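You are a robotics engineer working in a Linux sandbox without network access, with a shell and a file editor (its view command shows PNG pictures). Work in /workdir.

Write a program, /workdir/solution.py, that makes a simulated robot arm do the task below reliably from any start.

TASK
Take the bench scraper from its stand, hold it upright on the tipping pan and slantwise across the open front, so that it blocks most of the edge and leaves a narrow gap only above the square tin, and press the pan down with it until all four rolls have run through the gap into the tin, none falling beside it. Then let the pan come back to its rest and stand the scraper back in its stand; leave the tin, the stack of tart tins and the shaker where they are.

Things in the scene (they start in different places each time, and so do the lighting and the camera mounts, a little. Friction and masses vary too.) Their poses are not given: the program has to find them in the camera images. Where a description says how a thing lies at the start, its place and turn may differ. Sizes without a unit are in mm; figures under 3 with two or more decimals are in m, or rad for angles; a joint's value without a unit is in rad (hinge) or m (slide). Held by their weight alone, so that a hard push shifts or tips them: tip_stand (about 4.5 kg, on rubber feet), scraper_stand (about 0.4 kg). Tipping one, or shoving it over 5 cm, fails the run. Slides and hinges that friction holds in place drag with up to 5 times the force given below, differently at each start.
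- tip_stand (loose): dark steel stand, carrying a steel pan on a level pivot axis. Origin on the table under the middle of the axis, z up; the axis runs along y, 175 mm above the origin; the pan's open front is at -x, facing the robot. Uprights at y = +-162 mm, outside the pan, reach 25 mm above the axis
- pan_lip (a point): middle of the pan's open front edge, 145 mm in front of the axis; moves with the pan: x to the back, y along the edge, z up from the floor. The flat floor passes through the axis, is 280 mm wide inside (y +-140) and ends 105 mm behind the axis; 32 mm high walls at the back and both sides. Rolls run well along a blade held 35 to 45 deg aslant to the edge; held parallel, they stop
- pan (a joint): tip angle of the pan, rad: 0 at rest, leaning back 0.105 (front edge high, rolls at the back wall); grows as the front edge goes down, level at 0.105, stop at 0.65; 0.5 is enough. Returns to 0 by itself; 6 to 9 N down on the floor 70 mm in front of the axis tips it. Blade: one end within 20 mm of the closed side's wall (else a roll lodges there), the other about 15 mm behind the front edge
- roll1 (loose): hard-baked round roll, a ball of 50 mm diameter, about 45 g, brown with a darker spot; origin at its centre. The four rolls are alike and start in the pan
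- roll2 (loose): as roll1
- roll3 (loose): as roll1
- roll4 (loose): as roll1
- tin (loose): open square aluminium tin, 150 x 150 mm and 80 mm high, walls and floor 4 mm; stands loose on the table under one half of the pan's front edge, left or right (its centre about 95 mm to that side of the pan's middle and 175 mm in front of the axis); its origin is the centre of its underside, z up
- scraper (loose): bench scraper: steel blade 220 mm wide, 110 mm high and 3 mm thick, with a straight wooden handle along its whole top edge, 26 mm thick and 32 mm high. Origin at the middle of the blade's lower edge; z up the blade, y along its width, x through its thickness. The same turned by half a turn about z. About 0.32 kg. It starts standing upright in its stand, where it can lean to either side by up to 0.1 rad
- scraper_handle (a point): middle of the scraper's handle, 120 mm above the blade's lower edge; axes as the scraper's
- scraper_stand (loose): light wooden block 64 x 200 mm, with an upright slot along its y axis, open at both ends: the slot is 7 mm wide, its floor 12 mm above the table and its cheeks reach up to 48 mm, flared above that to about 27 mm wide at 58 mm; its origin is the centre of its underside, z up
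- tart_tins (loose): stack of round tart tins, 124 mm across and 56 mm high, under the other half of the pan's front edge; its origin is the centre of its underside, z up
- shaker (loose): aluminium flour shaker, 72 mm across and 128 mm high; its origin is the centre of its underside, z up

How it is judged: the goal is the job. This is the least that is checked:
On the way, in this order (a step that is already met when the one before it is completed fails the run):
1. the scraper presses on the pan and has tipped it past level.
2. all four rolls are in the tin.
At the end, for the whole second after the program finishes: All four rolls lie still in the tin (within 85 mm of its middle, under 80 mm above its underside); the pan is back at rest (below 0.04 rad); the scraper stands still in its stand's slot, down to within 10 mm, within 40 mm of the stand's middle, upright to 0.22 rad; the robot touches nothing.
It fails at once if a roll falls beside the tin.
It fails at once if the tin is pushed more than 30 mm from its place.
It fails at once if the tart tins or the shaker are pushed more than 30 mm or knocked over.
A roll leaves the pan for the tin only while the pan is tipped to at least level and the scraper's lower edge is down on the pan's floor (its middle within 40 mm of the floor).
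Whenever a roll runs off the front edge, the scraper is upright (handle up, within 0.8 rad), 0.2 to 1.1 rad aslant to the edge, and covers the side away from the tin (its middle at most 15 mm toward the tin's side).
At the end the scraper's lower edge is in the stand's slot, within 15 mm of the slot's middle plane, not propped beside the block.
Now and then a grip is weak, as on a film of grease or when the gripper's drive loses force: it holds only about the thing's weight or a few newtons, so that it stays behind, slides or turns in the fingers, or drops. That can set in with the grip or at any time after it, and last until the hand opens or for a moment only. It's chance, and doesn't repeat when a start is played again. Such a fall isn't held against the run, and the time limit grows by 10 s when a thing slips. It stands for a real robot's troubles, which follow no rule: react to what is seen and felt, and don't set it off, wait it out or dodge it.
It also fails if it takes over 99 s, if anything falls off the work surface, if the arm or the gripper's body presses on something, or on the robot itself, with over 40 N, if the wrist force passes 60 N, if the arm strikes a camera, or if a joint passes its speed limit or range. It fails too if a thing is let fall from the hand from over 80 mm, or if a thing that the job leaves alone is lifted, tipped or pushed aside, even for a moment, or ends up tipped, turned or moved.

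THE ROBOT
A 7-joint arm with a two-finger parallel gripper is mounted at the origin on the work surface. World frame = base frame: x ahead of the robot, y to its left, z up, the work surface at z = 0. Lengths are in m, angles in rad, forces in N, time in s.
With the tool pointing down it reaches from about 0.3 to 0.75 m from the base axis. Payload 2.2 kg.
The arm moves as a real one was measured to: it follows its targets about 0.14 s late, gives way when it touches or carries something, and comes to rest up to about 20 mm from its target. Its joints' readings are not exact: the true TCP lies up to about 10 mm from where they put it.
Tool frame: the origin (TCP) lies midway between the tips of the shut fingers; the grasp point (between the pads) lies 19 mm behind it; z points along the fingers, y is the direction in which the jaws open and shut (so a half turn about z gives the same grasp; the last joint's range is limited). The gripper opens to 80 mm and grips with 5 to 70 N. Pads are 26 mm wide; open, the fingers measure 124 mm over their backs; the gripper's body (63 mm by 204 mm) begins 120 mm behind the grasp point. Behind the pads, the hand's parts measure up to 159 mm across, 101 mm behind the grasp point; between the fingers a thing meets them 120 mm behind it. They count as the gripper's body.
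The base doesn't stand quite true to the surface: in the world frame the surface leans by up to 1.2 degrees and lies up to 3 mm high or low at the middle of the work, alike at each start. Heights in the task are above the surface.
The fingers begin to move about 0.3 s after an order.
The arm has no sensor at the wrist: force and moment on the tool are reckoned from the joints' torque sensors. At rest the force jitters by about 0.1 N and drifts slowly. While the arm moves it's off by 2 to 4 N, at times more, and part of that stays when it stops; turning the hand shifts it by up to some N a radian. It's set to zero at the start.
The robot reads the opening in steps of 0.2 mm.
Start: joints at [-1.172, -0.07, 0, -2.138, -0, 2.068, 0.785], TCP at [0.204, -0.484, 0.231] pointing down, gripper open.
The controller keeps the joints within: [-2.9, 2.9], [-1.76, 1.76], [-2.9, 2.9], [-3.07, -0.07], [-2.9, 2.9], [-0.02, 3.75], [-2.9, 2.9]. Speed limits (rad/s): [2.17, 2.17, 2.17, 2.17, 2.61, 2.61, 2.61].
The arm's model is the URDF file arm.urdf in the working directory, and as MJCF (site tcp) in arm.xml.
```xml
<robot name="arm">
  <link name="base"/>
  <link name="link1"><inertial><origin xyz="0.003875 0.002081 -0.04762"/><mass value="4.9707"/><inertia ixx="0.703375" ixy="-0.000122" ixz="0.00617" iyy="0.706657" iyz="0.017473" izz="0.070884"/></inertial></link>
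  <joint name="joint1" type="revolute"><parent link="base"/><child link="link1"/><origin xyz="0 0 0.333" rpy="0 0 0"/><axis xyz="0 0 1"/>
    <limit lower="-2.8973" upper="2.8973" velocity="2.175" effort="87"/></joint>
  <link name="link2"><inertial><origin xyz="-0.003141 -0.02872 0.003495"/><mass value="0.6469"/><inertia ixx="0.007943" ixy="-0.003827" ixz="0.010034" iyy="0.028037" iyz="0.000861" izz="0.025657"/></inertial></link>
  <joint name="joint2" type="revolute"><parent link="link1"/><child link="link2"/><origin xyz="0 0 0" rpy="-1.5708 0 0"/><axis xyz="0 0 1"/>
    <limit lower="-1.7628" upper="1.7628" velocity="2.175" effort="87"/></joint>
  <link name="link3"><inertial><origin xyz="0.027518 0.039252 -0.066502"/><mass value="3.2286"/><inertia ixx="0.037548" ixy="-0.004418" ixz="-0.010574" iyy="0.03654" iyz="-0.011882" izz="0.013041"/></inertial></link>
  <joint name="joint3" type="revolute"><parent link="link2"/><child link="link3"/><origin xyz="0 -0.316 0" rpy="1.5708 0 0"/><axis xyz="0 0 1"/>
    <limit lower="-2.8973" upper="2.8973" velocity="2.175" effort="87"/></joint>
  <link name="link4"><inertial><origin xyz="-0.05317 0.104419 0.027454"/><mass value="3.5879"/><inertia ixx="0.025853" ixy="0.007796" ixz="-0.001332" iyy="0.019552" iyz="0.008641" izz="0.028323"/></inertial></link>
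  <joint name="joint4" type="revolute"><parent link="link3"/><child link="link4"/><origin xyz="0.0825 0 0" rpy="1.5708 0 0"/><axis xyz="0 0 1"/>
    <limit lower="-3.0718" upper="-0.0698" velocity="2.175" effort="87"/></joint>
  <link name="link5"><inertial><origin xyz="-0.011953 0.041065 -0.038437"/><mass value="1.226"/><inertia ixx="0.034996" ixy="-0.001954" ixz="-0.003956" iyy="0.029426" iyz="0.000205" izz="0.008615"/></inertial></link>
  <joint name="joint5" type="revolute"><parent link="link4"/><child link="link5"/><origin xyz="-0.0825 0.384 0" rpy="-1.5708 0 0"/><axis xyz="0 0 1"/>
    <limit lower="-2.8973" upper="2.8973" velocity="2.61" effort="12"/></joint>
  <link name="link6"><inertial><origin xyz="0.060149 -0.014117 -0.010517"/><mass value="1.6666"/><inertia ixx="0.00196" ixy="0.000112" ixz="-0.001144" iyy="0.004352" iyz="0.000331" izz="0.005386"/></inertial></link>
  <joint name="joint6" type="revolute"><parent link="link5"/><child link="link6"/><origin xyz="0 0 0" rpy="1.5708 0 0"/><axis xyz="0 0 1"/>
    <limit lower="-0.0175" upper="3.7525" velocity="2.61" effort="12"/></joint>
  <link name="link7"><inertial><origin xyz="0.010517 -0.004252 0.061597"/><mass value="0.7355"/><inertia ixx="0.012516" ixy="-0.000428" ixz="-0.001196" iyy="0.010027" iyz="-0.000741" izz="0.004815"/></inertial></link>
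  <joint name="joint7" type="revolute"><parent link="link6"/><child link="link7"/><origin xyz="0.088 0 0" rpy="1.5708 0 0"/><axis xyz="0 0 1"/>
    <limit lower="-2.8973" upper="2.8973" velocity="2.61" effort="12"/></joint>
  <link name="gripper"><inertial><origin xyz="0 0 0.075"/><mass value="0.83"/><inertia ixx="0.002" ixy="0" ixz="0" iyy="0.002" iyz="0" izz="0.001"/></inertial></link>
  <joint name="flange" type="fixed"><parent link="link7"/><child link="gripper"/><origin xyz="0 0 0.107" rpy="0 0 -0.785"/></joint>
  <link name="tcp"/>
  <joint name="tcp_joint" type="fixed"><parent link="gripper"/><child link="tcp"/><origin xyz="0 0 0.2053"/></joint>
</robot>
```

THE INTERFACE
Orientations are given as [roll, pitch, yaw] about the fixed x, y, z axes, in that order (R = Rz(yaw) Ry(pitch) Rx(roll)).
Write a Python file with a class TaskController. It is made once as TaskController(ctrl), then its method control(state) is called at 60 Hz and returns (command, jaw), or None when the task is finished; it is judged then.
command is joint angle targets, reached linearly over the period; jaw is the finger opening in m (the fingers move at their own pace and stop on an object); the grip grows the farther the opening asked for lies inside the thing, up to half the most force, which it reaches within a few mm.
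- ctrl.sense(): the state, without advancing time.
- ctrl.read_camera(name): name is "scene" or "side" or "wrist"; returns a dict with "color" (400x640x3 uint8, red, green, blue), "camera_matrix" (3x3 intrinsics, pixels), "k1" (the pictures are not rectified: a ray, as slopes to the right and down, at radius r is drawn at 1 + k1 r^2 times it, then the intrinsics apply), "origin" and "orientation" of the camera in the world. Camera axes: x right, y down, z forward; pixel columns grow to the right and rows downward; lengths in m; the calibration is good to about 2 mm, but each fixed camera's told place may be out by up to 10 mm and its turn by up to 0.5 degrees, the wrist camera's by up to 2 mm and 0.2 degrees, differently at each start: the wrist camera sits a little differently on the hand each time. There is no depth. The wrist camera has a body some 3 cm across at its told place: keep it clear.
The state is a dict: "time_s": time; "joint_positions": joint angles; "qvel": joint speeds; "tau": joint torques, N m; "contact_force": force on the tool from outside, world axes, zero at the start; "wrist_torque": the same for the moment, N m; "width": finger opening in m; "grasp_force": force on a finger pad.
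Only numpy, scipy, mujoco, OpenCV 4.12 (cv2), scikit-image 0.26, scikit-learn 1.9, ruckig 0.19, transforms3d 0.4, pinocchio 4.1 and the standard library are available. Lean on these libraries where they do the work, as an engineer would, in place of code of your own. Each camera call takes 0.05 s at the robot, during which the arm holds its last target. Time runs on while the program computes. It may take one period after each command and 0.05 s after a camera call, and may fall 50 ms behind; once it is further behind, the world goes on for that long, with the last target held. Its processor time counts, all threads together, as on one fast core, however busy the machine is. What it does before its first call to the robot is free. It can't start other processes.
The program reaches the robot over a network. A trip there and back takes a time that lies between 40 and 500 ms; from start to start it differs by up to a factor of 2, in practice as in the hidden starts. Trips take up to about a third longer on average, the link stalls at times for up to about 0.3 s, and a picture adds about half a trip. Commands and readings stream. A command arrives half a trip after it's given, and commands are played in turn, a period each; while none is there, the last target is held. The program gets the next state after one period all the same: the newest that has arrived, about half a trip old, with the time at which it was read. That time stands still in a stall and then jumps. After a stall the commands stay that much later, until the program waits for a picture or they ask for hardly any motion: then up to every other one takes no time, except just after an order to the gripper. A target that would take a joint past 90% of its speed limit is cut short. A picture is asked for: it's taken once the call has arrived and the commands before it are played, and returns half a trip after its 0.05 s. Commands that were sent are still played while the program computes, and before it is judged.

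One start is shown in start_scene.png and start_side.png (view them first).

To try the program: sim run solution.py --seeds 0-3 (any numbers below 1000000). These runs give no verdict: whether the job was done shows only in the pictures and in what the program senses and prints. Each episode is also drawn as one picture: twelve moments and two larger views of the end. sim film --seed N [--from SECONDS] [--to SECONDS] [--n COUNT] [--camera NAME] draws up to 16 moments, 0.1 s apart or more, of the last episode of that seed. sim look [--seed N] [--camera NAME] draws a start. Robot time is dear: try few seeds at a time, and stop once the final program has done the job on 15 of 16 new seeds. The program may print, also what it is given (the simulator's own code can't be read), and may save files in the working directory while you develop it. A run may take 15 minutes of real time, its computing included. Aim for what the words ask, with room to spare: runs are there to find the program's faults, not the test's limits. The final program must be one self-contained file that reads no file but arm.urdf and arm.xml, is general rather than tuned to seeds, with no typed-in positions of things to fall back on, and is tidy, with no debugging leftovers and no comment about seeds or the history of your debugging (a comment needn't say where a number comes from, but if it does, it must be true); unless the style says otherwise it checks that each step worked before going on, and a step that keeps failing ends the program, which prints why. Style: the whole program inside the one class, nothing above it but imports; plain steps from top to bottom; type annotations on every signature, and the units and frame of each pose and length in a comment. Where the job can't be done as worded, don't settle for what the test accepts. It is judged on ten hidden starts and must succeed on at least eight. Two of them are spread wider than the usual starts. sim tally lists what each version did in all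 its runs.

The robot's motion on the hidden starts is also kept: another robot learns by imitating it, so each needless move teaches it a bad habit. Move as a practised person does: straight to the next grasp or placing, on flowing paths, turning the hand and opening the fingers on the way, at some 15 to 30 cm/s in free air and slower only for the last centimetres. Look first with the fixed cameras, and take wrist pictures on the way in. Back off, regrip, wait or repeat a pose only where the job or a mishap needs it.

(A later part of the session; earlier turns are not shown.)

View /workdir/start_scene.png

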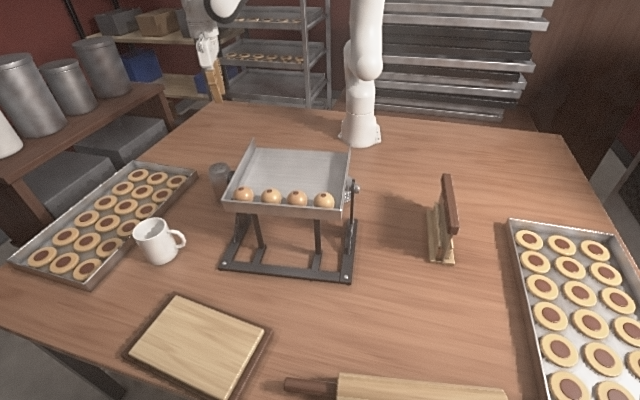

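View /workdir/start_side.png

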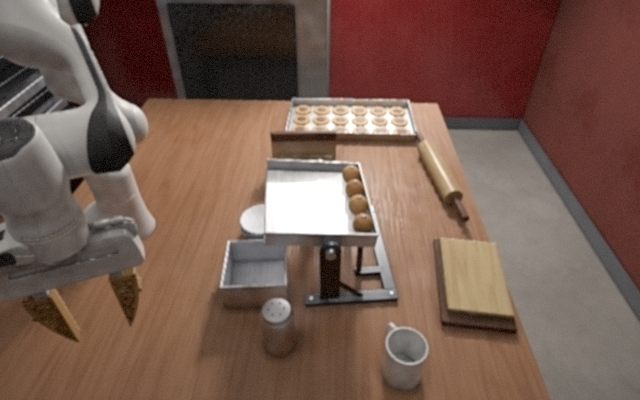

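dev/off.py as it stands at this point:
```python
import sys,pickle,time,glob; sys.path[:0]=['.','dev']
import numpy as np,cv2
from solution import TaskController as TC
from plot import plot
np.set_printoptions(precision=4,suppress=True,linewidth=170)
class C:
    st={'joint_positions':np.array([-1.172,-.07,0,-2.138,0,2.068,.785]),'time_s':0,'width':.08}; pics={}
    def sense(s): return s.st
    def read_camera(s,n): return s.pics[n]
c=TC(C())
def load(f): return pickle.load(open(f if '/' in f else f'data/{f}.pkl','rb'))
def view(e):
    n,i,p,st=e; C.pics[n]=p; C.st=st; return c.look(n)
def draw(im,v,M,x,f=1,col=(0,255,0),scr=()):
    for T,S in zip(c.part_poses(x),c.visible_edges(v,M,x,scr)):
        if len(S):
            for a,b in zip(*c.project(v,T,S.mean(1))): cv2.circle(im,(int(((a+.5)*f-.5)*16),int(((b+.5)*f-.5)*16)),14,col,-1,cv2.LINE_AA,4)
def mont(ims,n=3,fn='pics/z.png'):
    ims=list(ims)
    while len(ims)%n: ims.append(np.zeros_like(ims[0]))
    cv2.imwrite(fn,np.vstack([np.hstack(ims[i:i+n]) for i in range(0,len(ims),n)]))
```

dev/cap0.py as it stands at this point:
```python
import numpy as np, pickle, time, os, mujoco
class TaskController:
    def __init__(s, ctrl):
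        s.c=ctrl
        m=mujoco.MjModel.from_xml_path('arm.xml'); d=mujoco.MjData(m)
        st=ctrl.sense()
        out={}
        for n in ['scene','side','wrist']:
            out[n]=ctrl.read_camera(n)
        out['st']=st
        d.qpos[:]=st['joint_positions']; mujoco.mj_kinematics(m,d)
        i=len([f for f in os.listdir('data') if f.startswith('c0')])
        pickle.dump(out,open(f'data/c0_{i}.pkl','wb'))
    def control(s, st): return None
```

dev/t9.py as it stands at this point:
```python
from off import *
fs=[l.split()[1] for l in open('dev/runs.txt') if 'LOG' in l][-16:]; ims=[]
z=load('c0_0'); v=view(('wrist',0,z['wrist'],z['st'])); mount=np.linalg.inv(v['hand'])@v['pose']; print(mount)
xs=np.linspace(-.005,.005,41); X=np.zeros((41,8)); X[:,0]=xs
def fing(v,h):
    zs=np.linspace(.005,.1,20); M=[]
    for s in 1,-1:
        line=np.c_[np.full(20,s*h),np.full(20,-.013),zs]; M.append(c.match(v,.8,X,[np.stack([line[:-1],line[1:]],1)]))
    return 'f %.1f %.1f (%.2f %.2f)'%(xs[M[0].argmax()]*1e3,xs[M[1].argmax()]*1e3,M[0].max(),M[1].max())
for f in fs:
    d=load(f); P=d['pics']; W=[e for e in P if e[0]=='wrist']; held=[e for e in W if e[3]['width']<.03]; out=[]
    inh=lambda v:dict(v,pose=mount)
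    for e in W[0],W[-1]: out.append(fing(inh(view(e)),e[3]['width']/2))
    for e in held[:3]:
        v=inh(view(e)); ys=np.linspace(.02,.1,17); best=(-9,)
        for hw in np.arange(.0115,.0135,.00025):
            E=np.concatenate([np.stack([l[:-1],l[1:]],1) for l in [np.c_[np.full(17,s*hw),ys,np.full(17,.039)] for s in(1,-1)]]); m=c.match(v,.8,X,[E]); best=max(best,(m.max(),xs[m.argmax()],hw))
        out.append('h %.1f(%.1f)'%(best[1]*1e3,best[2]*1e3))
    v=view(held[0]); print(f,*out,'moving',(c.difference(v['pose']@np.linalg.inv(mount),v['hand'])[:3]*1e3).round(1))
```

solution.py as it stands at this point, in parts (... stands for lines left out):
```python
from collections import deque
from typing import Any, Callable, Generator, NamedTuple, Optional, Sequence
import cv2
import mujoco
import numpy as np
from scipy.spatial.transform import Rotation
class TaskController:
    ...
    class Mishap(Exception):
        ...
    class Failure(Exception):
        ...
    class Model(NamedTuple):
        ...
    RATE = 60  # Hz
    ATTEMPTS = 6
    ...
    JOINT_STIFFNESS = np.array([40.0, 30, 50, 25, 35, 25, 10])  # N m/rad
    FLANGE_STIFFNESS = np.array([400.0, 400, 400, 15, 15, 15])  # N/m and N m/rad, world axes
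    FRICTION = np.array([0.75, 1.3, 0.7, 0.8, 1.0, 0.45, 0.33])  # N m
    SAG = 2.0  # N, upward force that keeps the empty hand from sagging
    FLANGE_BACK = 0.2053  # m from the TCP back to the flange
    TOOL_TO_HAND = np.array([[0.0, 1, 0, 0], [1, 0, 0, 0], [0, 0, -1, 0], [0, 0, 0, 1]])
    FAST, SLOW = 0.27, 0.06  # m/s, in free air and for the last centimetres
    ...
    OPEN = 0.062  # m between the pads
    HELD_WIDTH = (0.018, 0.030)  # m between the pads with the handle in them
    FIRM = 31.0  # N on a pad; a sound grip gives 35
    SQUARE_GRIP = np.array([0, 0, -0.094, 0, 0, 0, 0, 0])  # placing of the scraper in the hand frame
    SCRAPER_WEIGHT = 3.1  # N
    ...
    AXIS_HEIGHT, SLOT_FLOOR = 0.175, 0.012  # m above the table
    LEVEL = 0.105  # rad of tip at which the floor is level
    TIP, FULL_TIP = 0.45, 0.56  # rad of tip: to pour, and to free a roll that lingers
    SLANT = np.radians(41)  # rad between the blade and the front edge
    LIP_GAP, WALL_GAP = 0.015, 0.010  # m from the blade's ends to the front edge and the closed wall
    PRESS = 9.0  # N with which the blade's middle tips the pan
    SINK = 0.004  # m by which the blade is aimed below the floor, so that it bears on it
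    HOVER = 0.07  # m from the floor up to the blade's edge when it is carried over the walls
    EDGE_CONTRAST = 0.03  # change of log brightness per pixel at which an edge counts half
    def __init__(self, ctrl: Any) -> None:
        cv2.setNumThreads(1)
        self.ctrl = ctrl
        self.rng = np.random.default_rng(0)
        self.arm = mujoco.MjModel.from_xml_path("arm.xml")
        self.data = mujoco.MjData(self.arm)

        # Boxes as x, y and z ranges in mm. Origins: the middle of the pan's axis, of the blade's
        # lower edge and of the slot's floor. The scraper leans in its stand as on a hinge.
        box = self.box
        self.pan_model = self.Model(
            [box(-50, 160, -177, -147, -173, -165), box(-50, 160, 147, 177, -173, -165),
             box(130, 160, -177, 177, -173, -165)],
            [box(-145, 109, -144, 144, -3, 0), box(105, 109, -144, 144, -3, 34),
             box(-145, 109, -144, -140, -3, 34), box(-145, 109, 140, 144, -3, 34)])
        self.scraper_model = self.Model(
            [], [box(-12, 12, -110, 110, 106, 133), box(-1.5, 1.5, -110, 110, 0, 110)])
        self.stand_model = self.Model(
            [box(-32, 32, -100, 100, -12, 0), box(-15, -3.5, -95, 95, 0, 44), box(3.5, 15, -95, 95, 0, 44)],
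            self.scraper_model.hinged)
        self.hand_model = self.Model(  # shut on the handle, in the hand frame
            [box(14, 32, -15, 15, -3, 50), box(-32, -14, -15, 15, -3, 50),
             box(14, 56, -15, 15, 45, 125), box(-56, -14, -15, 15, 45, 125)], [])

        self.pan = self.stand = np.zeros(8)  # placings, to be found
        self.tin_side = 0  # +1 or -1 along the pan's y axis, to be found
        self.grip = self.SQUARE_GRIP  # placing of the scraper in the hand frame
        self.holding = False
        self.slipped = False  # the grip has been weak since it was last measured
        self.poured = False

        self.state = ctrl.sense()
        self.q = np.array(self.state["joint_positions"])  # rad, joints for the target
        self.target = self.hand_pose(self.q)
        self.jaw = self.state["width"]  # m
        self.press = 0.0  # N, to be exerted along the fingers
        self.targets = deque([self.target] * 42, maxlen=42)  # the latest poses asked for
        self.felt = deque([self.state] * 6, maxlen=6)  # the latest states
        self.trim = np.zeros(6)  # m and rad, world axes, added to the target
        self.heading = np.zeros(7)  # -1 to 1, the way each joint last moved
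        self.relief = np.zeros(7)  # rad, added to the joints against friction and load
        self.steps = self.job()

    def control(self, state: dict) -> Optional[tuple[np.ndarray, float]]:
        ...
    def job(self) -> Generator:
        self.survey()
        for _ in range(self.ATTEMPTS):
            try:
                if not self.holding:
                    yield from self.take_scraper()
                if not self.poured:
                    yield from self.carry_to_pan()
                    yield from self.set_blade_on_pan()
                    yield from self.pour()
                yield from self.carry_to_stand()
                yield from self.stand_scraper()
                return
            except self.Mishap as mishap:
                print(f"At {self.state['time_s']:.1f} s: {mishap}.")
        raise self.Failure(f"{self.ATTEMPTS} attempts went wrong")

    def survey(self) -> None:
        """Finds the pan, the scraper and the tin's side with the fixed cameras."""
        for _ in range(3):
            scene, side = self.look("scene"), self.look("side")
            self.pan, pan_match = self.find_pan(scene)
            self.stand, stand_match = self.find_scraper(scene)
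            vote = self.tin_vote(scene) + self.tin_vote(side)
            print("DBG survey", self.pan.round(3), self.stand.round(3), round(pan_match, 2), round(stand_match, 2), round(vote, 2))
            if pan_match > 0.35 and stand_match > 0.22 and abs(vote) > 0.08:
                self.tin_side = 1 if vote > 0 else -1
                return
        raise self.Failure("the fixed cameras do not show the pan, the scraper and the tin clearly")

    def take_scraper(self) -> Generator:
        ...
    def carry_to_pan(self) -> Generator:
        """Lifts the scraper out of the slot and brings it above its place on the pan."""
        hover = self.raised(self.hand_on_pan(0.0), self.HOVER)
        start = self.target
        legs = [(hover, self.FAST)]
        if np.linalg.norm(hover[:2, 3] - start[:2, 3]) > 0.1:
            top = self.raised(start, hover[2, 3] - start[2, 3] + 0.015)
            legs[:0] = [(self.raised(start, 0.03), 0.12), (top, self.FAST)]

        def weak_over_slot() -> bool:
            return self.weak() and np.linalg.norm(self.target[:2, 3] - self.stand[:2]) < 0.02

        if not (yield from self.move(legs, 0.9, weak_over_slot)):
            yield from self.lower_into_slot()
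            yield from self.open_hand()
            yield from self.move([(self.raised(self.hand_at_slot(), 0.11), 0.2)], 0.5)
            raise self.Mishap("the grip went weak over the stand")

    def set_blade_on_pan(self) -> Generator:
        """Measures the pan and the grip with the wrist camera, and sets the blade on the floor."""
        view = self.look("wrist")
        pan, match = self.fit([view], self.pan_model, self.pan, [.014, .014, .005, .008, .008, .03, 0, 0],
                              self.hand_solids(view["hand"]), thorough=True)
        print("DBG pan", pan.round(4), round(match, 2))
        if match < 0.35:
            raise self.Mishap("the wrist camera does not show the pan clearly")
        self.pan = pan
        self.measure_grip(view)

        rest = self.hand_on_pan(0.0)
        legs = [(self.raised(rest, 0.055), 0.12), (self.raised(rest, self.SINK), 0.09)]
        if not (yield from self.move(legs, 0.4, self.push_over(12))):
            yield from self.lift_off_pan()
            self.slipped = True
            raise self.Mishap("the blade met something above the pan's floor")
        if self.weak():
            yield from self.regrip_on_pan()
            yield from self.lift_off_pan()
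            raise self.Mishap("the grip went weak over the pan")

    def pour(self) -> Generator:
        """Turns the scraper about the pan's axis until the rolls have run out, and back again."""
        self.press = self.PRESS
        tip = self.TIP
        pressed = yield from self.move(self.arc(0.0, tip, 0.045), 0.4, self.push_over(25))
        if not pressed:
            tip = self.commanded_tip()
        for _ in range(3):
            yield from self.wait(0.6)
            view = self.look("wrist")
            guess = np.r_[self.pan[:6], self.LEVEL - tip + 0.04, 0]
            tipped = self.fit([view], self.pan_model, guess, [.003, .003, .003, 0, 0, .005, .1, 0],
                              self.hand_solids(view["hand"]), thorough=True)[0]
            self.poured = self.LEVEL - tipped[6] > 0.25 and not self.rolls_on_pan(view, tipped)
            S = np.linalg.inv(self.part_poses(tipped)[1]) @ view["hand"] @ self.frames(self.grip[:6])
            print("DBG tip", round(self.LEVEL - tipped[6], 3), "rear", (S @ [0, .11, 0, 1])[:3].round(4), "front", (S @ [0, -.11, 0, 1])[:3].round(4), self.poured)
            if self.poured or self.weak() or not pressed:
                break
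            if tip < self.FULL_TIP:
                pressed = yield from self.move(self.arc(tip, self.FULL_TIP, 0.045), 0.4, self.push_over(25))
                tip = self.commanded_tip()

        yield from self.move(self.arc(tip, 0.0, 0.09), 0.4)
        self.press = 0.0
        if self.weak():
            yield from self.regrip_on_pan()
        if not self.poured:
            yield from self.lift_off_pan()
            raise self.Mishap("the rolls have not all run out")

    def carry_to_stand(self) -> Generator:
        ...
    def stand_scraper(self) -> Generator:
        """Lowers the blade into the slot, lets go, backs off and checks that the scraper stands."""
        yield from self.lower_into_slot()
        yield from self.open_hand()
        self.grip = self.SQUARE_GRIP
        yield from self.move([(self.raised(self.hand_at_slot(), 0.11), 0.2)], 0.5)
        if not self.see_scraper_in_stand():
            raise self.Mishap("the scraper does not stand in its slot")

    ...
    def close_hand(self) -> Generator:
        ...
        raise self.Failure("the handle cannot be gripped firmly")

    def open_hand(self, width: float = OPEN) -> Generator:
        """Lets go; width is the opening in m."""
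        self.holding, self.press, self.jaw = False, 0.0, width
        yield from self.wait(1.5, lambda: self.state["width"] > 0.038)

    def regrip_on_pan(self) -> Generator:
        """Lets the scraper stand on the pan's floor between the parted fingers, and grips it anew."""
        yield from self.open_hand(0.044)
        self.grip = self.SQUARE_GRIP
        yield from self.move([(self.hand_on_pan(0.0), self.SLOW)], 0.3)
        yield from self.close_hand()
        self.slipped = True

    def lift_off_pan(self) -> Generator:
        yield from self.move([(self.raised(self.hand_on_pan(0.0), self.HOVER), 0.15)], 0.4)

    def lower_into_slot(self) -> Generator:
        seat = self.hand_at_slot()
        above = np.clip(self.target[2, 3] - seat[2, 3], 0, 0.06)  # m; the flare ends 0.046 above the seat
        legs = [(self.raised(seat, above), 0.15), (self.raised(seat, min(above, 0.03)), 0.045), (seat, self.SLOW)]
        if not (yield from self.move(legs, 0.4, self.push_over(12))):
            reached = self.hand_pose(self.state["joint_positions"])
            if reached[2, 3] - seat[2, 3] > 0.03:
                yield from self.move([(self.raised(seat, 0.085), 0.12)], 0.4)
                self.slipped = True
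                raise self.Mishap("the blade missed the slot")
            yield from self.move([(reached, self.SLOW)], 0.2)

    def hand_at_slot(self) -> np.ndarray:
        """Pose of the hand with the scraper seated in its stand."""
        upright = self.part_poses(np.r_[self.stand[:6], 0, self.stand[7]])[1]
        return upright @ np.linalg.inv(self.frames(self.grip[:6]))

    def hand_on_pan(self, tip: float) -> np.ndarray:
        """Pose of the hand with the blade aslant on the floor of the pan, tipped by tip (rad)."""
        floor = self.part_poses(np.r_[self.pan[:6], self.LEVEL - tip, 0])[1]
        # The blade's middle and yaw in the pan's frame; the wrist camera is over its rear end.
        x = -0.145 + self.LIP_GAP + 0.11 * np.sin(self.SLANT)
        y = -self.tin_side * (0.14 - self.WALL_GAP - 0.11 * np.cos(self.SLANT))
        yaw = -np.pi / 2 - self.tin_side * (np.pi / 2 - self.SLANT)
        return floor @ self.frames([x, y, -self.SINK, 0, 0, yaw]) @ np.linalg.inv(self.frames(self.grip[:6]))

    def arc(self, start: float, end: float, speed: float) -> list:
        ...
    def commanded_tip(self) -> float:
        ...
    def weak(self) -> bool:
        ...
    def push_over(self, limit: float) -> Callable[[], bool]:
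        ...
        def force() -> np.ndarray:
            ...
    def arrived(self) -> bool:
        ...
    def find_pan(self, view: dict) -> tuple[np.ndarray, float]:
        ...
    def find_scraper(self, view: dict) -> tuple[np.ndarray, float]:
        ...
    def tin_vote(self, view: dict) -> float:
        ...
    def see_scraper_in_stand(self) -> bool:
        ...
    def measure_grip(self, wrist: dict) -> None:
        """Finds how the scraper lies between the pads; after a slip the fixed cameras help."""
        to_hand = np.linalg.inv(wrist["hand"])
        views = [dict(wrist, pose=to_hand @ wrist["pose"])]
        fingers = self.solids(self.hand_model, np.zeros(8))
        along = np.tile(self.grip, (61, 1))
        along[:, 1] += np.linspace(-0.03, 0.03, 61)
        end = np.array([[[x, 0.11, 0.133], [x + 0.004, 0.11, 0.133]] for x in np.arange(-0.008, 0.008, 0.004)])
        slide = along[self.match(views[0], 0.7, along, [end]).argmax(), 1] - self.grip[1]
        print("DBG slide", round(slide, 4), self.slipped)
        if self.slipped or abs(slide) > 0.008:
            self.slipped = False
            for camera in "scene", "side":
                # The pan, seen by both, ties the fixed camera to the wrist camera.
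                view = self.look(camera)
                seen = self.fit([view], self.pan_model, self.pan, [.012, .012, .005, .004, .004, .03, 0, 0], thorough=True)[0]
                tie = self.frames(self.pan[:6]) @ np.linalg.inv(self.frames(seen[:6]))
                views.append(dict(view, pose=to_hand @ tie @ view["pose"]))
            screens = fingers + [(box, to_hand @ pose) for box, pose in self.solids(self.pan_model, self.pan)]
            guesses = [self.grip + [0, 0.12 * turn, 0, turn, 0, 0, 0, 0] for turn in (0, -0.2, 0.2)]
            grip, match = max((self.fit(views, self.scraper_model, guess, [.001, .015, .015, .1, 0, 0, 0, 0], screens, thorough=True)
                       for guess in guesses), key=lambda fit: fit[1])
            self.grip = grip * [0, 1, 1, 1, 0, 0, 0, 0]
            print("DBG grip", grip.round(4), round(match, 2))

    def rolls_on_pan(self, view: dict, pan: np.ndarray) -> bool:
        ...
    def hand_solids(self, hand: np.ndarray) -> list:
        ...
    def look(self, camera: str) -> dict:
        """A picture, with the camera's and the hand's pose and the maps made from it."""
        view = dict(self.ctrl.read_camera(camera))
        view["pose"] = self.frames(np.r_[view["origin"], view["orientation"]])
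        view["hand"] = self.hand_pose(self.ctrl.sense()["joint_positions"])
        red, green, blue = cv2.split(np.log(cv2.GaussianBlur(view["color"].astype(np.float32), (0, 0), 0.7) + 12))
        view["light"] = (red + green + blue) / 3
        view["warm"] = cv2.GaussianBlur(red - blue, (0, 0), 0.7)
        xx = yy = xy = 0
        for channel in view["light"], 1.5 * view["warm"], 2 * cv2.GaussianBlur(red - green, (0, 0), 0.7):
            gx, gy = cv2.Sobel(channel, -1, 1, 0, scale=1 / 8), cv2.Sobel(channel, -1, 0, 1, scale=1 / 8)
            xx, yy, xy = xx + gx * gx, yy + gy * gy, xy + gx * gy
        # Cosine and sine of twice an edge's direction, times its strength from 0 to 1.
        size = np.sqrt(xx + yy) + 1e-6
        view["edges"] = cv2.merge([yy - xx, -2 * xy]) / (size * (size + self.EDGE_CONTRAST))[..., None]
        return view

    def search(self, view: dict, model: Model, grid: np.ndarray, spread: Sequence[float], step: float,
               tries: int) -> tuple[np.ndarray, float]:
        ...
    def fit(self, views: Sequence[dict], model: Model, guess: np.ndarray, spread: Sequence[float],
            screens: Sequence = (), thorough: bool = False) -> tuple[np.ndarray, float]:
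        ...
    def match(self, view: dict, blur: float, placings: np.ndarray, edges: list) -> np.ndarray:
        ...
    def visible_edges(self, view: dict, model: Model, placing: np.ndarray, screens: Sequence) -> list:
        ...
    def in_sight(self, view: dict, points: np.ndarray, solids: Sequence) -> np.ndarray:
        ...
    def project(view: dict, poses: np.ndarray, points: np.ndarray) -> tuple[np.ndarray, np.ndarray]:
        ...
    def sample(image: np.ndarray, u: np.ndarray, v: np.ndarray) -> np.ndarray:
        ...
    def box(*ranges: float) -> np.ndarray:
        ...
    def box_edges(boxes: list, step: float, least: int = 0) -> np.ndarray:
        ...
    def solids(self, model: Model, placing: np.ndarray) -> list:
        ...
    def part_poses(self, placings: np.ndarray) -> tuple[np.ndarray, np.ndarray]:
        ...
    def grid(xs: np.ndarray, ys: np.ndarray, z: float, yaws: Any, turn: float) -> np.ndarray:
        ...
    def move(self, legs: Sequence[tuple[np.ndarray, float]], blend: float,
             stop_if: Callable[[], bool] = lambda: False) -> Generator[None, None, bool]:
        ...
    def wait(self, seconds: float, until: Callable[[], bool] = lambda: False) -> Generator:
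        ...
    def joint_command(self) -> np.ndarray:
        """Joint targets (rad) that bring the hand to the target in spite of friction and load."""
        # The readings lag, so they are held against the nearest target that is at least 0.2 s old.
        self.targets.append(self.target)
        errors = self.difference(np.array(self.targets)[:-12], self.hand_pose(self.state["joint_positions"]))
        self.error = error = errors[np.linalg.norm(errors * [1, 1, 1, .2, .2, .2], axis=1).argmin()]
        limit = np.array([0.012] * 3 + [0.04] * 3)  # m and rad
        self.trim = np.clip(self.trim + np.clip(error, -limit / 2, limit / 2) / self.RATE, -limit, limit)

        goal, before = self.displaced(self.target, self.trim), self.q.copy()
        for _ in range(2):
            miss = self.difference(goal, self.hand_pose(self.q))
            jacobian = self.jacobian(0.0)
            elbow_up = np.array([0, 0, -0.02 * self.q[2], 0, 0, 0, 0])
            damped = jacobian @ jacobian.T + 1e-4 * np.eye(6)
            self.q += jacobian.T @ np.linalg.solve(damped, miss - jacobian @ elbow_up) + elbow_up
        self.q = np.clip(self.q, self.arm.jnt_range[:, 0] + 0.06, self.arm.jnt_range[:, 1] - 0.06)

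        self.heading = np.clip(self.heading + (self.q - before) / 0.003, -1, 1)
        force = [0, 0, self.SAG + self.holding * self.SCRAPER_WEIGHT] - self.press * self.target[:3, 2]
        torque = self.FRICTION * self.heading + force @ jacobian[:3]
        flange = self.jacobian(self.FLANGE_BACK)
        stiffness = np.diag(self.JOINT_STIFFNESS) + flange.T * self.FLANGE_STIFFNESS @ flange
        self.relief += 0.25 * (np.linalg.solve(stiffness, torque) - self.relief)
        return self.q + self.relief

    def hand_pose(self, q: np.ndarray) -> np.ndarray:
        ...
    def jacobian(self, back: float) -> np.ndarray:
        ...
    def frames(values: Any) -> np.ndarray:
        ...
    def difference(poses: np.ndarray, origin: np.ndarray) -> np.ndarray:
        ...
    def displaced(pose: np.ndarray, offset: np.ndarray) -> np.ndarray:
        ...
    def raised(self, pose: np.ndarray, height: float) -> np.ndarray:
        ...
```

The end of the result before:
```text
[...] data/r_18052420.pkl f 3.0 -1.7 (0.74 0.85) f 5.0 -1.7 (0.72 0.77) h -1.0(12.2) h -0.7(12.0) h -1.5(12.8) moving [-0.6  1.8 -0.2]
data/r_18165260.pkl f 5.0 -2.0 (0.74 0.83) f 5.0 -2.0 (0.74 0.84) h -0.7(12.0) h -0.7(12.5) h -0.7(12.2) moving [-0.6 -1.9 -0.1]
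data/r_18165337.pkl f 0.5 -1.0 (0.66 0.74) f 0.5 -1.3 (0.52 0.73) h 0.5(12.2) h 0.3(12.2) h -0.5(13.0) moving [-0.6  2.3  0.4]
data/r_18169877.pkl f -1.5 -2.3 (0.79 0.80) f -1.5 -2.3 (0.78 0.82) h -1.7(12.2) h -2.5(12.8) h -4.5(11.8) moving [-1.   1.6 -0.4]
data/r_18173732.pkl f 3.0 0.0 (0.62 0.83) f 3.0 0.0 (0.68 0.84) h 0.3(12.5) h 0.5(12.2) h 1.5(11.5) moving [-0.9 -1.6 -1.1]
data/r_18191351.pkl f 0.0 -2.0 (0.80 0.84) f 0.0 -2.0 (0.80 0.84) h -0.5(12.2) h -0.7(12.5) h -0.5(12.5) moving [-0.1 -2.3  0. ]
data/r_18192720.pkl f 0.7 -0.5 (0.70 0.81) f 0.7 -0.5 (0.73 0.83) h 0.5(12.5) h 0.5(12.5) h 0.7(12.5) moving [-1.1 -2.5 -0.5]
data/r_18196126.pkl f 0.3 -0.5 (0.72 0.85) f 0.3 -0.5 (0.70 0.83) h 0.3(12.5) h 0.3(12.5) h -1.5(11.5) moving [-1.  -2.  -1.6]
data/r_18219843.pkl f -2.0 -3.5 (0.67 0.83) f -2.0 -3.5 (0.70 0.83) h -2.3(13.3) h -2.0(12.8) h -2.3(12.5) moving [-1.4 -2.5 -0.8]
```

```bash
cd /workdir; cat > dev/t10.py <<'E'
from off import *
fs=[l.split()[1] for l in open('dev/runs.txt') if 'LOG' in l][-16:]
for f in fs:
    d=load(f); L=d['log']; P=d['pics']; k=[i for i,e in enumerate(P) if e[0]=='scene' and i>2][0]; i0=P[k][1]
    seat=[s['target'] for s in L[:i0] if s['jaw']==0 and s['width']>.05][-1]; R=seat[:3,:3]; out=[]
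    def row(s):
        b=lambda e:R.T@(e[:3]+np.cross(e[3:],[0,0,-.094]))*1e3
        return 'err %s need %s'%(b(s['err'])[:2].round(1),b(s['err']+s['trim']).round(1))
    a=next(s for s in L[i0:] if s['actual'][2,3]-seat[2,3]<.05); g=[s for s in L[:i0] if s['jaw']==0 and s['width']>.05][-1]
    print(np.sign(seat[1,3]),'hover',row(L[i0+5]),'| flare',row(a),'| grasp',row(g))
E
python dev/t10.py
```

```text
1.0 hover err [-2.9 -0.8] need [ 0.  -1.1  4.3] | flare err [-2.5  0.3] need [-1.5 -0.7  1.1] | grasp err [-0.   0.1] need [-0.  -1.6  3. ]
1.0 hover err [-1.6 -4.7] need [ 0.3 -5.3  5.6] | flare err [-1.9  1.2] need [-1.3 -2.   2.7] | grasp err [-0.1 -0.2] need [-0.9 -2.2  2.8]
1.0 hover err [-1.7 -4.4] need [ 0.2 -4.8  6.1] | flare err [-2.3  1.2] need [-1.8 -1.5  2.7] | grasp err [-0.3  0.3] need [-1.2 -1.6  3. ]
-1.0 hover err [ 2.2 -0.6] need [-1.9 -3.2  5.9] | flare err [3.2 1.1] need [ 0.9 -2.   1.7] | grasp err [0.1 0.1] need [-1.1 -1.7  3.1]
1.0 hover err [-1.6  0.4] need [-0.4 -2.4  6.2] | flare err [-2.3  1.9] need [-2.6 -0.7  1.8] | grasp err [-0.5 -0.4] need [-1.2 -2.   3. ]
-1.0 hover err [ 0.6 -4.2] need [-2.2 -4.7  2.3] | flare err [1.8 0.2] need [-0.3 -2.8  0.7] | grasp err [-0.7 -0.1] need [-1.7 -2.2  4.1]
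1.0 hover err [-1.4 -5. ] need [ 1.2 -5.9  4.1] | flare err [-1.1  1. ] need [ 0.6 -2.6  1.3] | grasp err [-0.5  0.2] need [-1.  -1.8  2.6]
-1.0 hover err [ 2.1 -1.9] need [-0.4 -4.8  5.7] | flare err [1.9 2.1] need [ 0.9 -1.6  2.4] | grasp err [-0.3 -0.5] need [-0.7 -2.5  3.1]
1.0 hover err [-1.  -3.1] need [ 1.4 -4.4  6. ] | flare err [-2.8  1.3] need [-1.3 -1.4  1.8] | grasp err [-0.7  0.3] need [-1.  -1.7  3. ]
-1.0 hover err [ 1.2 -5.2] need [-2.1 -6.1  4.1] | flare err [2.3 1.2] need [ 0.3 -2.4  1.2] | grasp err [-0.2 -0.4] need [-1.2 -2.5  3.4]
-1.0 hover err [ 1.9 -2.9] need [-2.6 -4.8  6. ] | flare err [2.9 1.7] need [-0.2 -1.8  2. ] | grasp err [ 0.3 -0.2] need [-1.3 -2.1  3.9]
1.0 hover err [-2.2  0.3] need [ 0.7 -1.4  5.5] | flare err [-2.6  1. ] need [-1.1 -0.6  1. ] | grasp err [0.2 0.3] need [ 0.  -1.2  3.7]
1.0 hover err [-1.1 -5.5] need [ 0.3 -5.2  4.9] | flare err [-1.9  0.6] need [-1.5 -1.8  2.7] | grasp err [-0.2 -0.2] need [-0.9 -2.3  3.4]
1.0 hover err [-2.5 -3.7] need [-0.2 -3.4  6.9] | flare err [-2.5  0.6] need [-2.  -1.6  2.6] | grasp err [0.  0.3] need [-1.  -1.8  2.7]
1.0 hover err [-4.   3.5] need [-1.   0.4  6.1] | flare err [-2.1  1.6] need [-1.9  0.3  1.3] | grasp err [0.1 0.6] need [-0.7 -0.7  3. ]
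1.0 hover err [-2.1 -1.8] need [ 0.5 -3.7  6.4] | flare err [-2.7  1.6] need [-1.6 -1.1  2.7] | grasp err [ 0.6 -0. ] need [ 0.3 -1.7  5.1]
```

```bash
cd /workdir; python - <<'E'
s=open('solution.py').read()
def R(a,b):
    global s
    assert s.count(a)==1,(s.count(a),a)
    s=s.replace(a,b)
def B(a,b,new):
    global s
    i=s.index(a); j=s.index(b,i); s=s[:i]+new+s[j:]
R("SAG = 2.0","SAG = 3.5")
R("""        self.trim = np.clip(self.trim + np.clip(error, -limit / 2, limit / 2) / self.RATE, -limit, limit)
""","""        if np.linalg.norm(self.targets[-12][:3, 3] - self.targets[-24][:3, 3]) < 0.025:  # m, when slow only
            self.trim = np.clip(self.trim + 1.3 / self.RATE * np.clip(error, -limit / 2, limit / 2), -limit, limit)
""")
R("""        view["hand"] = self.hand_pose(self.ctrl.sense()["joint_positions"])
""","""        view["hand"] = self.hand_pose(self.ctrl.sense()["joint_positions"])
        if camera == "wrist":  # the readings may be older or newer than the picture
            view["hand"] = view["pose"] @ np.linalg.inv(self.mount)
""")
R("""        self.jaw = self.state["width"]  # m
""","""        self.jaw = self.state["width"]  # m
        wrist = ctrl.read_camera("wrist")
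        # Pose of the wrist camera in the hand frame.
        self.mount = np.linalg.inv(self.target) @ self.frames(np.r_[wrist["origin"], wrist["orientation"]])
""")
R("""            yield from self.lower_into_slot()
            yield from self.open_hand()
            yield from self.move([(self.raised(self.hand_at_slot(), 0.11), 0.2)], 0.5)
            raise self.Mishap("the grip went weak over the stand")
""","""            lifted = self.target[2, 3] - start[2, 3] > 0.02
            yield from self.lower_into_slot()
            yield from self.regrip(self.hand_at_slot)
            self.slipped = lifted
            raise self.Mishap("the grip went weak over the stand")
""")
B("    def regrip_on_pan","    def lift_off_pan",'''    def regrip(self, place: Callable[[], np.ndarray]) -> Generator:
        """Lets the scraper stand between the parted fingers, and grips it anew at the pose place()."""
        yield from self.open_hand(0.044)
        self.grip = np.r_[self.grip[0], self.SQUARE_GRIP[1:]]
        yield from self.move([(place(), self.SLOW)], 0.3)
        yield from self.close_hand()
        self.slipped = True

''')
s=s.replace("self.regrip_on_pan()","self.regrip(self.hand_on_pan)").replace("self.hand_on_pan(0.0)","self.hand_on_pan()").replace("def hand_on_pan(self, tip: float)","def hand_on_pan(self, tip: float = 0.0)")
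B("    def lower_into_slot","    def hand_at_slot",'''    def lower_into_slot(self) -> Generator:
        """Seats the blade; where it catches at the foot of the flare, tries a little to either side."""
        above = np.clip(self.target[2, 3] - self.hand_at_slot()[2, 3], 0, 0.055)  # m; the flare ends at 0.046
        for aside in 0.0, 0.003, -0.003, 0.006, -0.006:  # m across the slot
            seat = self.hand_at_slot() @ self.frames([aside, 0, 0, 0, 0, 0])
            legs = [(self.raised(seat, above), 0.12), (self.raised(seat, min(above, 0.03)), 0.045), (seat, self.SLOW)]
            if (yield from self.move(legs, 0.4, self.push_over(10))):
                return
            reached = self.hand_pose(self.state["joint_positions"])
            if reached[2, 3] - seat[2, 3] < 0.02:
                yield from self.move([(reached, self.SLOW)], 0.2)
                return
            print(f"At {self.state['time_s']:.1f} s: the blade caught above the slot.")
            above = reached[2, 3] - seat[2, 3] + 0.012
            yield from self.move([(self.raised(seat, above), 0.1)], 0.3)
            yield from self.wait(0.5, self.arrived)
        self.slipped = True
        raise self.Mishap("the blade does not go into the slot")

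''')
R("""        self.measure_grip(view)

""","""        self.measure_grip(view)
        self.measure_handle_side(view)

""")
R("""        if self.slipped or abs(slide) > 0.008:""","""        if (self.slipped or abs(slide) > 0.008) and not self.weak():""")
R("""            self.grip = grip * [0, 1, 1, 1, 0, 0, 0, 0]
            print("DBG grip", grip.round(4), round(match, 2))
""","""            if match > 0.3:
                self.grip = np.r_[self.grip[0], grip[1:]]
            print("DBG grip", grip.round(4), round(match, 2))

    def measure_handle_side(self, wrist: dict) -> None:
        \"\"\"Finds the handle's x in the hand frame as the wrist camera sees it, which cancels the mount's error.\"\"\"
        placings = np.tile(self.grip, (33, 1))
        placings[:, 0] = np.linspace(-0.004, 0.004, 33)
        sides = np.array([[[x, y, 0.133], [x, y + 0.005, 0.133]]  # m, scraper's frame
                          for x in (-0.0123, 0.0123) for y in np.arange(0.02, 0.1, 0.005)])
        self.grip = placings[self.match(dict(wrist, pose=self.mount), 1.0, placings, [sides]).argmax()]
        print("DBG side", self.grip[0])
""")
B("            if tip < self.FULL_TIP:","        yield from self.move(self.arc(tip, 0.0","""            # A pan that lags shows the blade to be higher than reckoned: by the lag times its lever.
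            lag = np.clip(tip - (self.LEVEL - tipped[6]), 0, 0.25)
            self.grip = self.grip + [0, 0, 0.05 * lag, 0, 0, 0, 0, 0]
            pressed = yield from self.move(self.arc(tip, self.FULL_TIP, 0.045), 0.4, self.push_over(25))
            tip = self.commanded_tip()

""")
R("""        if not self.poured:
            yield from self.lift_off_pan()
""","""        if not self.poured:
            self.slipped = True
            yield from self.lift_off_pan()
""")
open('solution.py','w').write(s)
s=open('dev/off.py').read()
s=s.replace("c=TC(C())","z=pickle.load(open('data/c0_0.pkl','rb')); C.st=z['st']; C.pics={'wrist':z['wrist']}; c=TC(C())")
open('dev/off.py','w').write(s)
s=open('dev/cap0.py').read()
s=s.replace("data/c0_{i}.pkl","data/s_{int(time.time()*1e3)%10**8}.pkl").replace(",'wrist']","]")
open('dev/cap0.py','w').write(s)
E
sed -i "s/\[e for e in W/[e for e in W/" dev/t9.py; sim run dev/cap0.py --seeds 100-123 | tail -1
cat > dev/t11.py <<'E'
from off import *
S=[load(f) for f in sorted(glob.glob('data/s_*'))]+[load(f'c0_{i}') for i in range(12)]; ims=[]
for i,d in enumerate(S):
    C.pics=d; a,b=c.look('scene'),c.look('side'); c.pan,m=c.find_pan(a); s1,m1=c.find_scraper(a); s2,m2=c.find_scraper(b)
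    print(i,c.pan[[0,1,5]].round(2),round(m,2),'scene',s1[[0,1,5,6]].round(3),round(m1,2),'side',s2[[0,1,5]].round(3),round(m2,2),'vote %.2f %.2f'%(c.tin_vote(a),c.tin_vote(b)))
    im=a['color'][:,:,::-1].copy(); draw(im,a,c.stand_model,s1); ims.append(im[100:330,130:520])
mont(ims[:24],5)
E
python dev/t11.py
```

View /workdir/pics/z.png

```text
24 run
0 [ 0.58  0.08 -0.07] 0.57 scene [ 0.483  0.397 -1.69   0.001] 0.53 side [ 0.547 -0.171 -3.117] 0.22 vote 0.05 0.53
1 [ 0.64 -0.01  0.05] 0.55 scene [ 0.452 -0.337 -1.336 -0.011] 0.36 side [ 0.452 -0.339 -1.347] 0.59 vote 0.06 0.53
2 [0.62 0.06 0.18] 0.6 scene [ 0.435 -0.243 -1.672  0.033] 0.36 side [ 0.419 -0.235 -1.703] 0.5 vote 0.00 -0.58
3 [0.62 0.1  0.16] 0.59 scene [ 0.607 -0.266 -1.319  0.011] 0.49 side [ 0.613 -0.285 -1.335] 0.46 vote 0.00 -0.65
4 [0.62 0.   0.04] 0.55 scene [ 0.583  0.285 -1.638  0.012] 0.45 side [ 0.749  0.295 -1.699] 0.17 vote -0.08 -0.66
5 [ 0.57  0.14 -0.12] 0.55 scene [ 0.599 -0.367 -1.503  0.026] 0.46 side [ 0.607 -0.37  -1.516] 0.52 vote -0.01 0.59
6 [ 0.65 -0.03 -0.22] 0.52 scene [ 0.481 -0.357 -1.736 -0.018] 0.37 side [ 0.464 -0.367 -1.747] 0.62 vote -0.13 -0.46
7 [ 0.66 -0.02 -0.16] 0.52 scene [ 0.576  0.327 -1.718  0.012] 0.55 side [ 0.753  0.285 -1.819] 0.2 vote 0.13 0.63
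8 [ 0.56 -0.03 -0.43] 0.5 scene [ 0.546 -0.333 -1.621  0.028] 0.4 side [ 0.563 -0.336 -1.651] 0.54 vote 0.18 0.32
9 [0.58 0.15 0.15] 0.56 scene [ 0.517 -0.426 -1.553  0.004] 0.46 side [ 0.51  -0.441 -1.588] 0.55 vote 0.00 0.55
10 [ 0.65 -0.1  -0.34] 0.51 scene [ 0.571  0.329 -1.796  0.004] 0.52 side [ 0.576  0.306 -1.874] 0.22 vote 0.19 0.37
11 [ 0.59 -0.15 -0.25] 0.53 scene [ 0.488  0.276 -1.444 -0.   ] 0.53 side [ 0.495  0.275 -1.435] 0.25 vote -0.17 -0.38
12 [ 0.6  -0.01  0.13] 0.54 scene [ 0.589  0.349 -1.421  0.027] 0.48 side [ 0.416 -0.378 -2.732] 0.17 vote -0.03 -0.63
13 [0.62 0.11 0.1 ] 0.56 scene [ 0.449 -0.309 -1.597  0.067] 0.5 side [ 0.447 -0.322 -1.646] 0.54 vote 0.00 -0.59
14 [ 0.64 -0.02 -0.18] 0.56 scene [ 0.457  0.292 -1.464  0.038] 0.47 side [ 0.461  0.321 -1.342] 0.35 vote -0.11 -0.53
15 [ 0.63 -0.13 -0.3 ] 0.51 scene [ 0.667  0.238 -1.742  0.005] 0.53 side [ 0.69   0.311 -1.917] 0.19 vote 0.18 0.43
16 [ 0.58 -0.08 -0.3 ] 0.48 scene [ 0.43   0.277 -1.446  0.005] 0.49 side [ 0.434  0.298 -1.354] 0.37 vote 0.18 0.28
17 [ 0.64  0.07 -0.15] 0.56 scene [ 0.37  -0.272 -1.445  0.043] 0.5 side [ 0.387 -0.271 -1.478] 0.39 vote 0.06 0.45
18 [ 0.64  0.05 -0.2 ] 0.53 scene [ 0.504 -0.252 -1.589 -0.033] 0.34 side [ 0.516 -0.247 -1.639] 0.49 vote 0.11 0.51
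19 [ 0.63 -0.01  0.17] 0.56 scene [ 0.422  0.243 -1.512  0.011] 0.53 side [ 0.435  0.313 -1.327] 0.27 vote 0.00 0.60
20 [ 0.62 -0.12 -0.13] 0.51 scene [ 0.466  0.407 -1.652  0.016] 0.51 side [ 0.477  0.402 -1.56 ] 0.32 vote 0.18 0.49
21 [ 0.62 -0.01  0.26] 0.58 scene [ 0.523 -0.44  -1.573  0.011] 0.41 side [ 0.535 -0.451 -1.579] 0.57 vote 0.00 0.53
22 [ 0.64 -0.09 -0.11] 0.52 scene [ 0.648 -0.56  -1.748 -0.037] 0.19 side [ 0.605 -0.373 -1.478] 0.46 vote -0.07 -0.56
23 [0.62 0.05 0.24] 0.58 scene [ 0.511 -0.342 -1.702 -0.042] 0.45 side [ 0.527 -0.346 -1.727] 0.56 vote 0.00 -0.67
24 [ 0.63 -0.12 -0.25] 0.51 scene [ 0.398  0.35  -1.74   0.104] 0.5 side [ 0.416  0.324 -1.841] 0.29 vote 0.15 0.48
25 [ 0.56 -0.1  -0.58] 0.51 scene [ 0.54   0.33  -1.485  0.031] 0.55 side [ 0.552  0.293 -1.786] 0.26 vote 0.23 0.22
26 [ 0.63 -0.09 -0.2 ] 0.51 scene [ 0.632  0.291 -1.513  0.014] 0.52 side [ 0.635  0.321 -1.53 ] 0.32 vote 0.15 0.56
27 [ 0.61  0.01 -0.03] 0.53 scene [ 0.51  -0.29  -1.47  -0.039] 0.36 side [ 0.505 -0.293 -1.507] 0.52 vote -0.09 -0.64
28 [ 0.61 -0.12 -0.46] 0.49 scene [ 0.441  0.329 -1.36  -0.009] 0.48 side [ 0.444  0.339 -1.402] 0.25 vote -0.15 -0.29
29 [ 0.65 -0.04 -0.04] 0.54 scene [ 0.615  0.286 -1.605  0.01 ] 0.47 side [ 0.653 -0.31  -2.977] 0.16 vote 0.12 0.66
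30 [ 0.62  0.03 -0.04] 0.51 scene [ 0.524 -0.446 -1.568  0.068] 0.42 side [ 0.521 -0.447 -1.587] 0.6 vote -0.05 -0.62
31 [0.63 0.02 0.07] 0.54 scene [ 0.561  0.306 -1.739 -0.001] 0.49 side [ 0.758  0.296 -1.633] 0.13 vote -0.01 0.56
32 [ 0.59  0.01 -0.47] 0.51 scene [ 0.44  -0.396 -1.781 -0.046] 0.48 side [ 0.446 -0.397 -1.809] 0.53 vote 0.14 0.32
33 [0.67 0.04 0.02] 0.53 scene [ 0.596 -0.284 -1.375  0.035] 0.43 side [ 0.594 -0.285 -1.399] 0.38 vote -0.05 -0.51
34 [0.6  0.06 0.27] 0.62 scene [ 0.589 -0.302 -1.552 -0.038] 0.43 side [ 0.582 -0.308 -1.587] 0.57 vote 0.00 -0.56
35 [ 0.62 -0.09 -0.14] 0.57 scene [ 0.423  0.314 -1.784  0.018] 0.52 side [ 0.335  0.255 -2.914] 0.17 vote -0.10 -0.56
```

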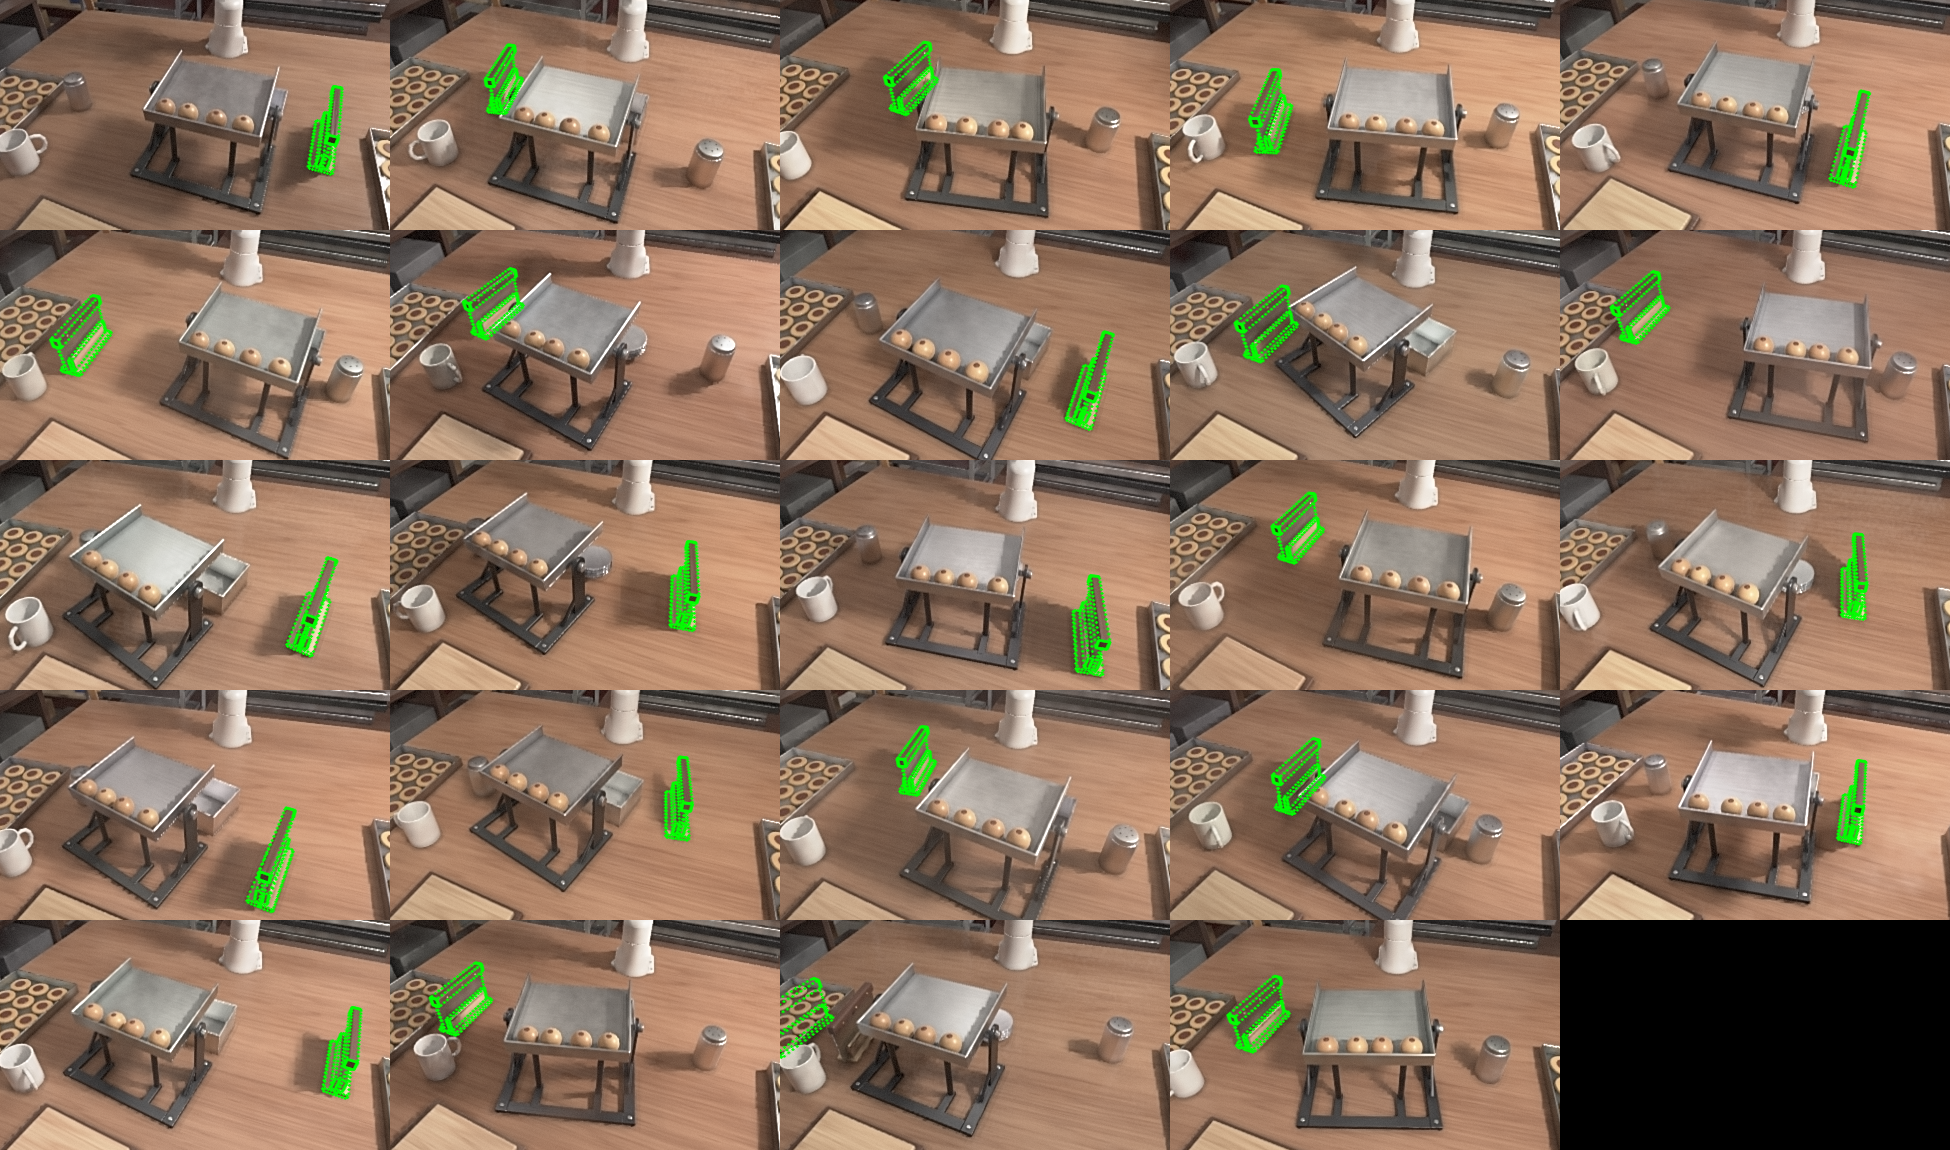

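```bash
cd /workdir; python - <<'E'
s=open('solution.py').read()
def R(a,b):
    global s
    assert s.count(a)==1,(s.count(a),a)
    s=s.replace(a,b)
R("""            self.stand, stand_match = self.find_scraper(scene)
""","""            self.stand, stand_match = self.find_scraper(scene)
            if stand_match < 0.42:  # perhaps partly behind the pan
                self.stand, stand_match = max((self.stand, stand_match), self.find_scraper(side), key=lambda fit: fit[1])
""")
R("stand_match > 0.22","stand_match > 0.27")
open('solution.py','w').write(s)
E
cat > dev/t12.py <<'E'
from off import *
import io,contextlib
fs=[l.split()[1] for l in open('dev/runs.txt') if 'LOG' in l][-12:]; rng=np.random.default_rng(1)
for f in fs:
    d=load(f); W=[e for e in d['pics'] if e[0]=='wrist']; held=[e for e in W if e[3]['width']<.03]; E=[];M=[];E2=[];M2=[]
    v=view(held[0]); c.grip=c.SQUARE_GRIP
    for k in range(10):
        c.stand=d['stand'].copy(); c.stand[[0,1,2,5]]+=rng.uniform(-1,1,4)*[.035,.025,.008,.08]; C.pics['wrist']=W[0][2]; b=io.StringIO(); t=time.process_time()
        with contextlib.redirect_stdout(b): c.see_scraper_in_stand()
        E.append(c.stand.copy()); M.append(float(b.getvalue().split()[-1])); t=time.process_time()-t
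        g=d['pan'].copy(); g[3:5]=0; g[[0,1,2,5]]+=rng.uniform(-1,1,4)*[.028,.028,.008,.06]
        p,m=c.fit([v],c.pan_model,g,[.014,.014,.005,.008,.008,.03,0,0],c.hand_solids(v['hand']),thorough=True) if not hasattr(c,'refit') else c.refit([v],c.pan_model,[g],[.014,.014,.005,.008,.008,.03,0,0],c.hand_solids(v['hand'])); E2.append(p); M2.append(m)
    dev=lambda E:(abs(np.array(E)-np.median(E,0))[:,:3].max(1)*1e3).round().astype(int)
    print('stand',dev(E),min(M),max(M),'pan',dev(E2),round(min(M2),2),round(max(M2),2),round(t,2))
E
python dev/t12.py
```

```text
stand [0 0 0 0 0 0 0 0 0 0] 0.65 0.67 pan [0 0 0 0 0 1 0 1 3 1] 0.66 0.74 0.14
stand [ 1  1  5  6  0 12  0  0  1  5] 0.64 0.71 pan [0 0 1 5 0 1 0 0 1 0] 0.67 0.71 0.15
stand [0 0 0 3 1 0 1 0 0 0] 0.63 0.69 pan [3 2 3 3 0 3 0 0 1 0] 0.64 0.68 0.15
stand [0 0 0 0 0 0 0 0 1 0] 0.64 0.66 pan [0 0 0 0 0 0 1 0 0 0] 0.66 0.67 0.14
stand [ 5  1  6  0  1  2  2 20  5  2] 0.54 0.62 pan [1 1 0 1 0 1 0 0 0 0] 0.65 0.68 0.14
stand [ 0  2  0  0 13  3  0 13 11  4] 0.55 0.59 pan [0 0 0 0 1 0 0 0 0 0] 0.7 0.7 0.15
stand [4 5 0 5 1 0 5 3 0 1] 0.52 0.55 pan [2 4 1 4 0 0 1 5 0 1] 0.7 0.72 0.15
stand [0 0 0 0 1 0 0 1 1 0] 0.69 0.72 pan [0 1 0 4 2 2 0 0 4 4] 0.68 0.73 0.16
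stand [ 1  1 14  1  1  0  6  1 32  0] 0.29 0.61 pan [1 1 0 0 0 0 1 0 0 0] 0.7 0.74 0.13
stand [0 0 1 0 1 0 0 0 0 5] 0.65 0.67 pan [0 0 0 0 0 0 0 0 0 0] 0.66 0.68 0.13
stand [34  0  3  1  0  1  0  1  0  0] 0.33 0.69 pan [0 0 0 0 1 0 0 0 1 0] 0.64 0.69 0.12
stand [ 0  0  0  0  0  0 13  0 10  0] 0.58 0.64 pan [0 0 0 0 0 0 0 0 0 0] 0.66 0.67 0.12
```

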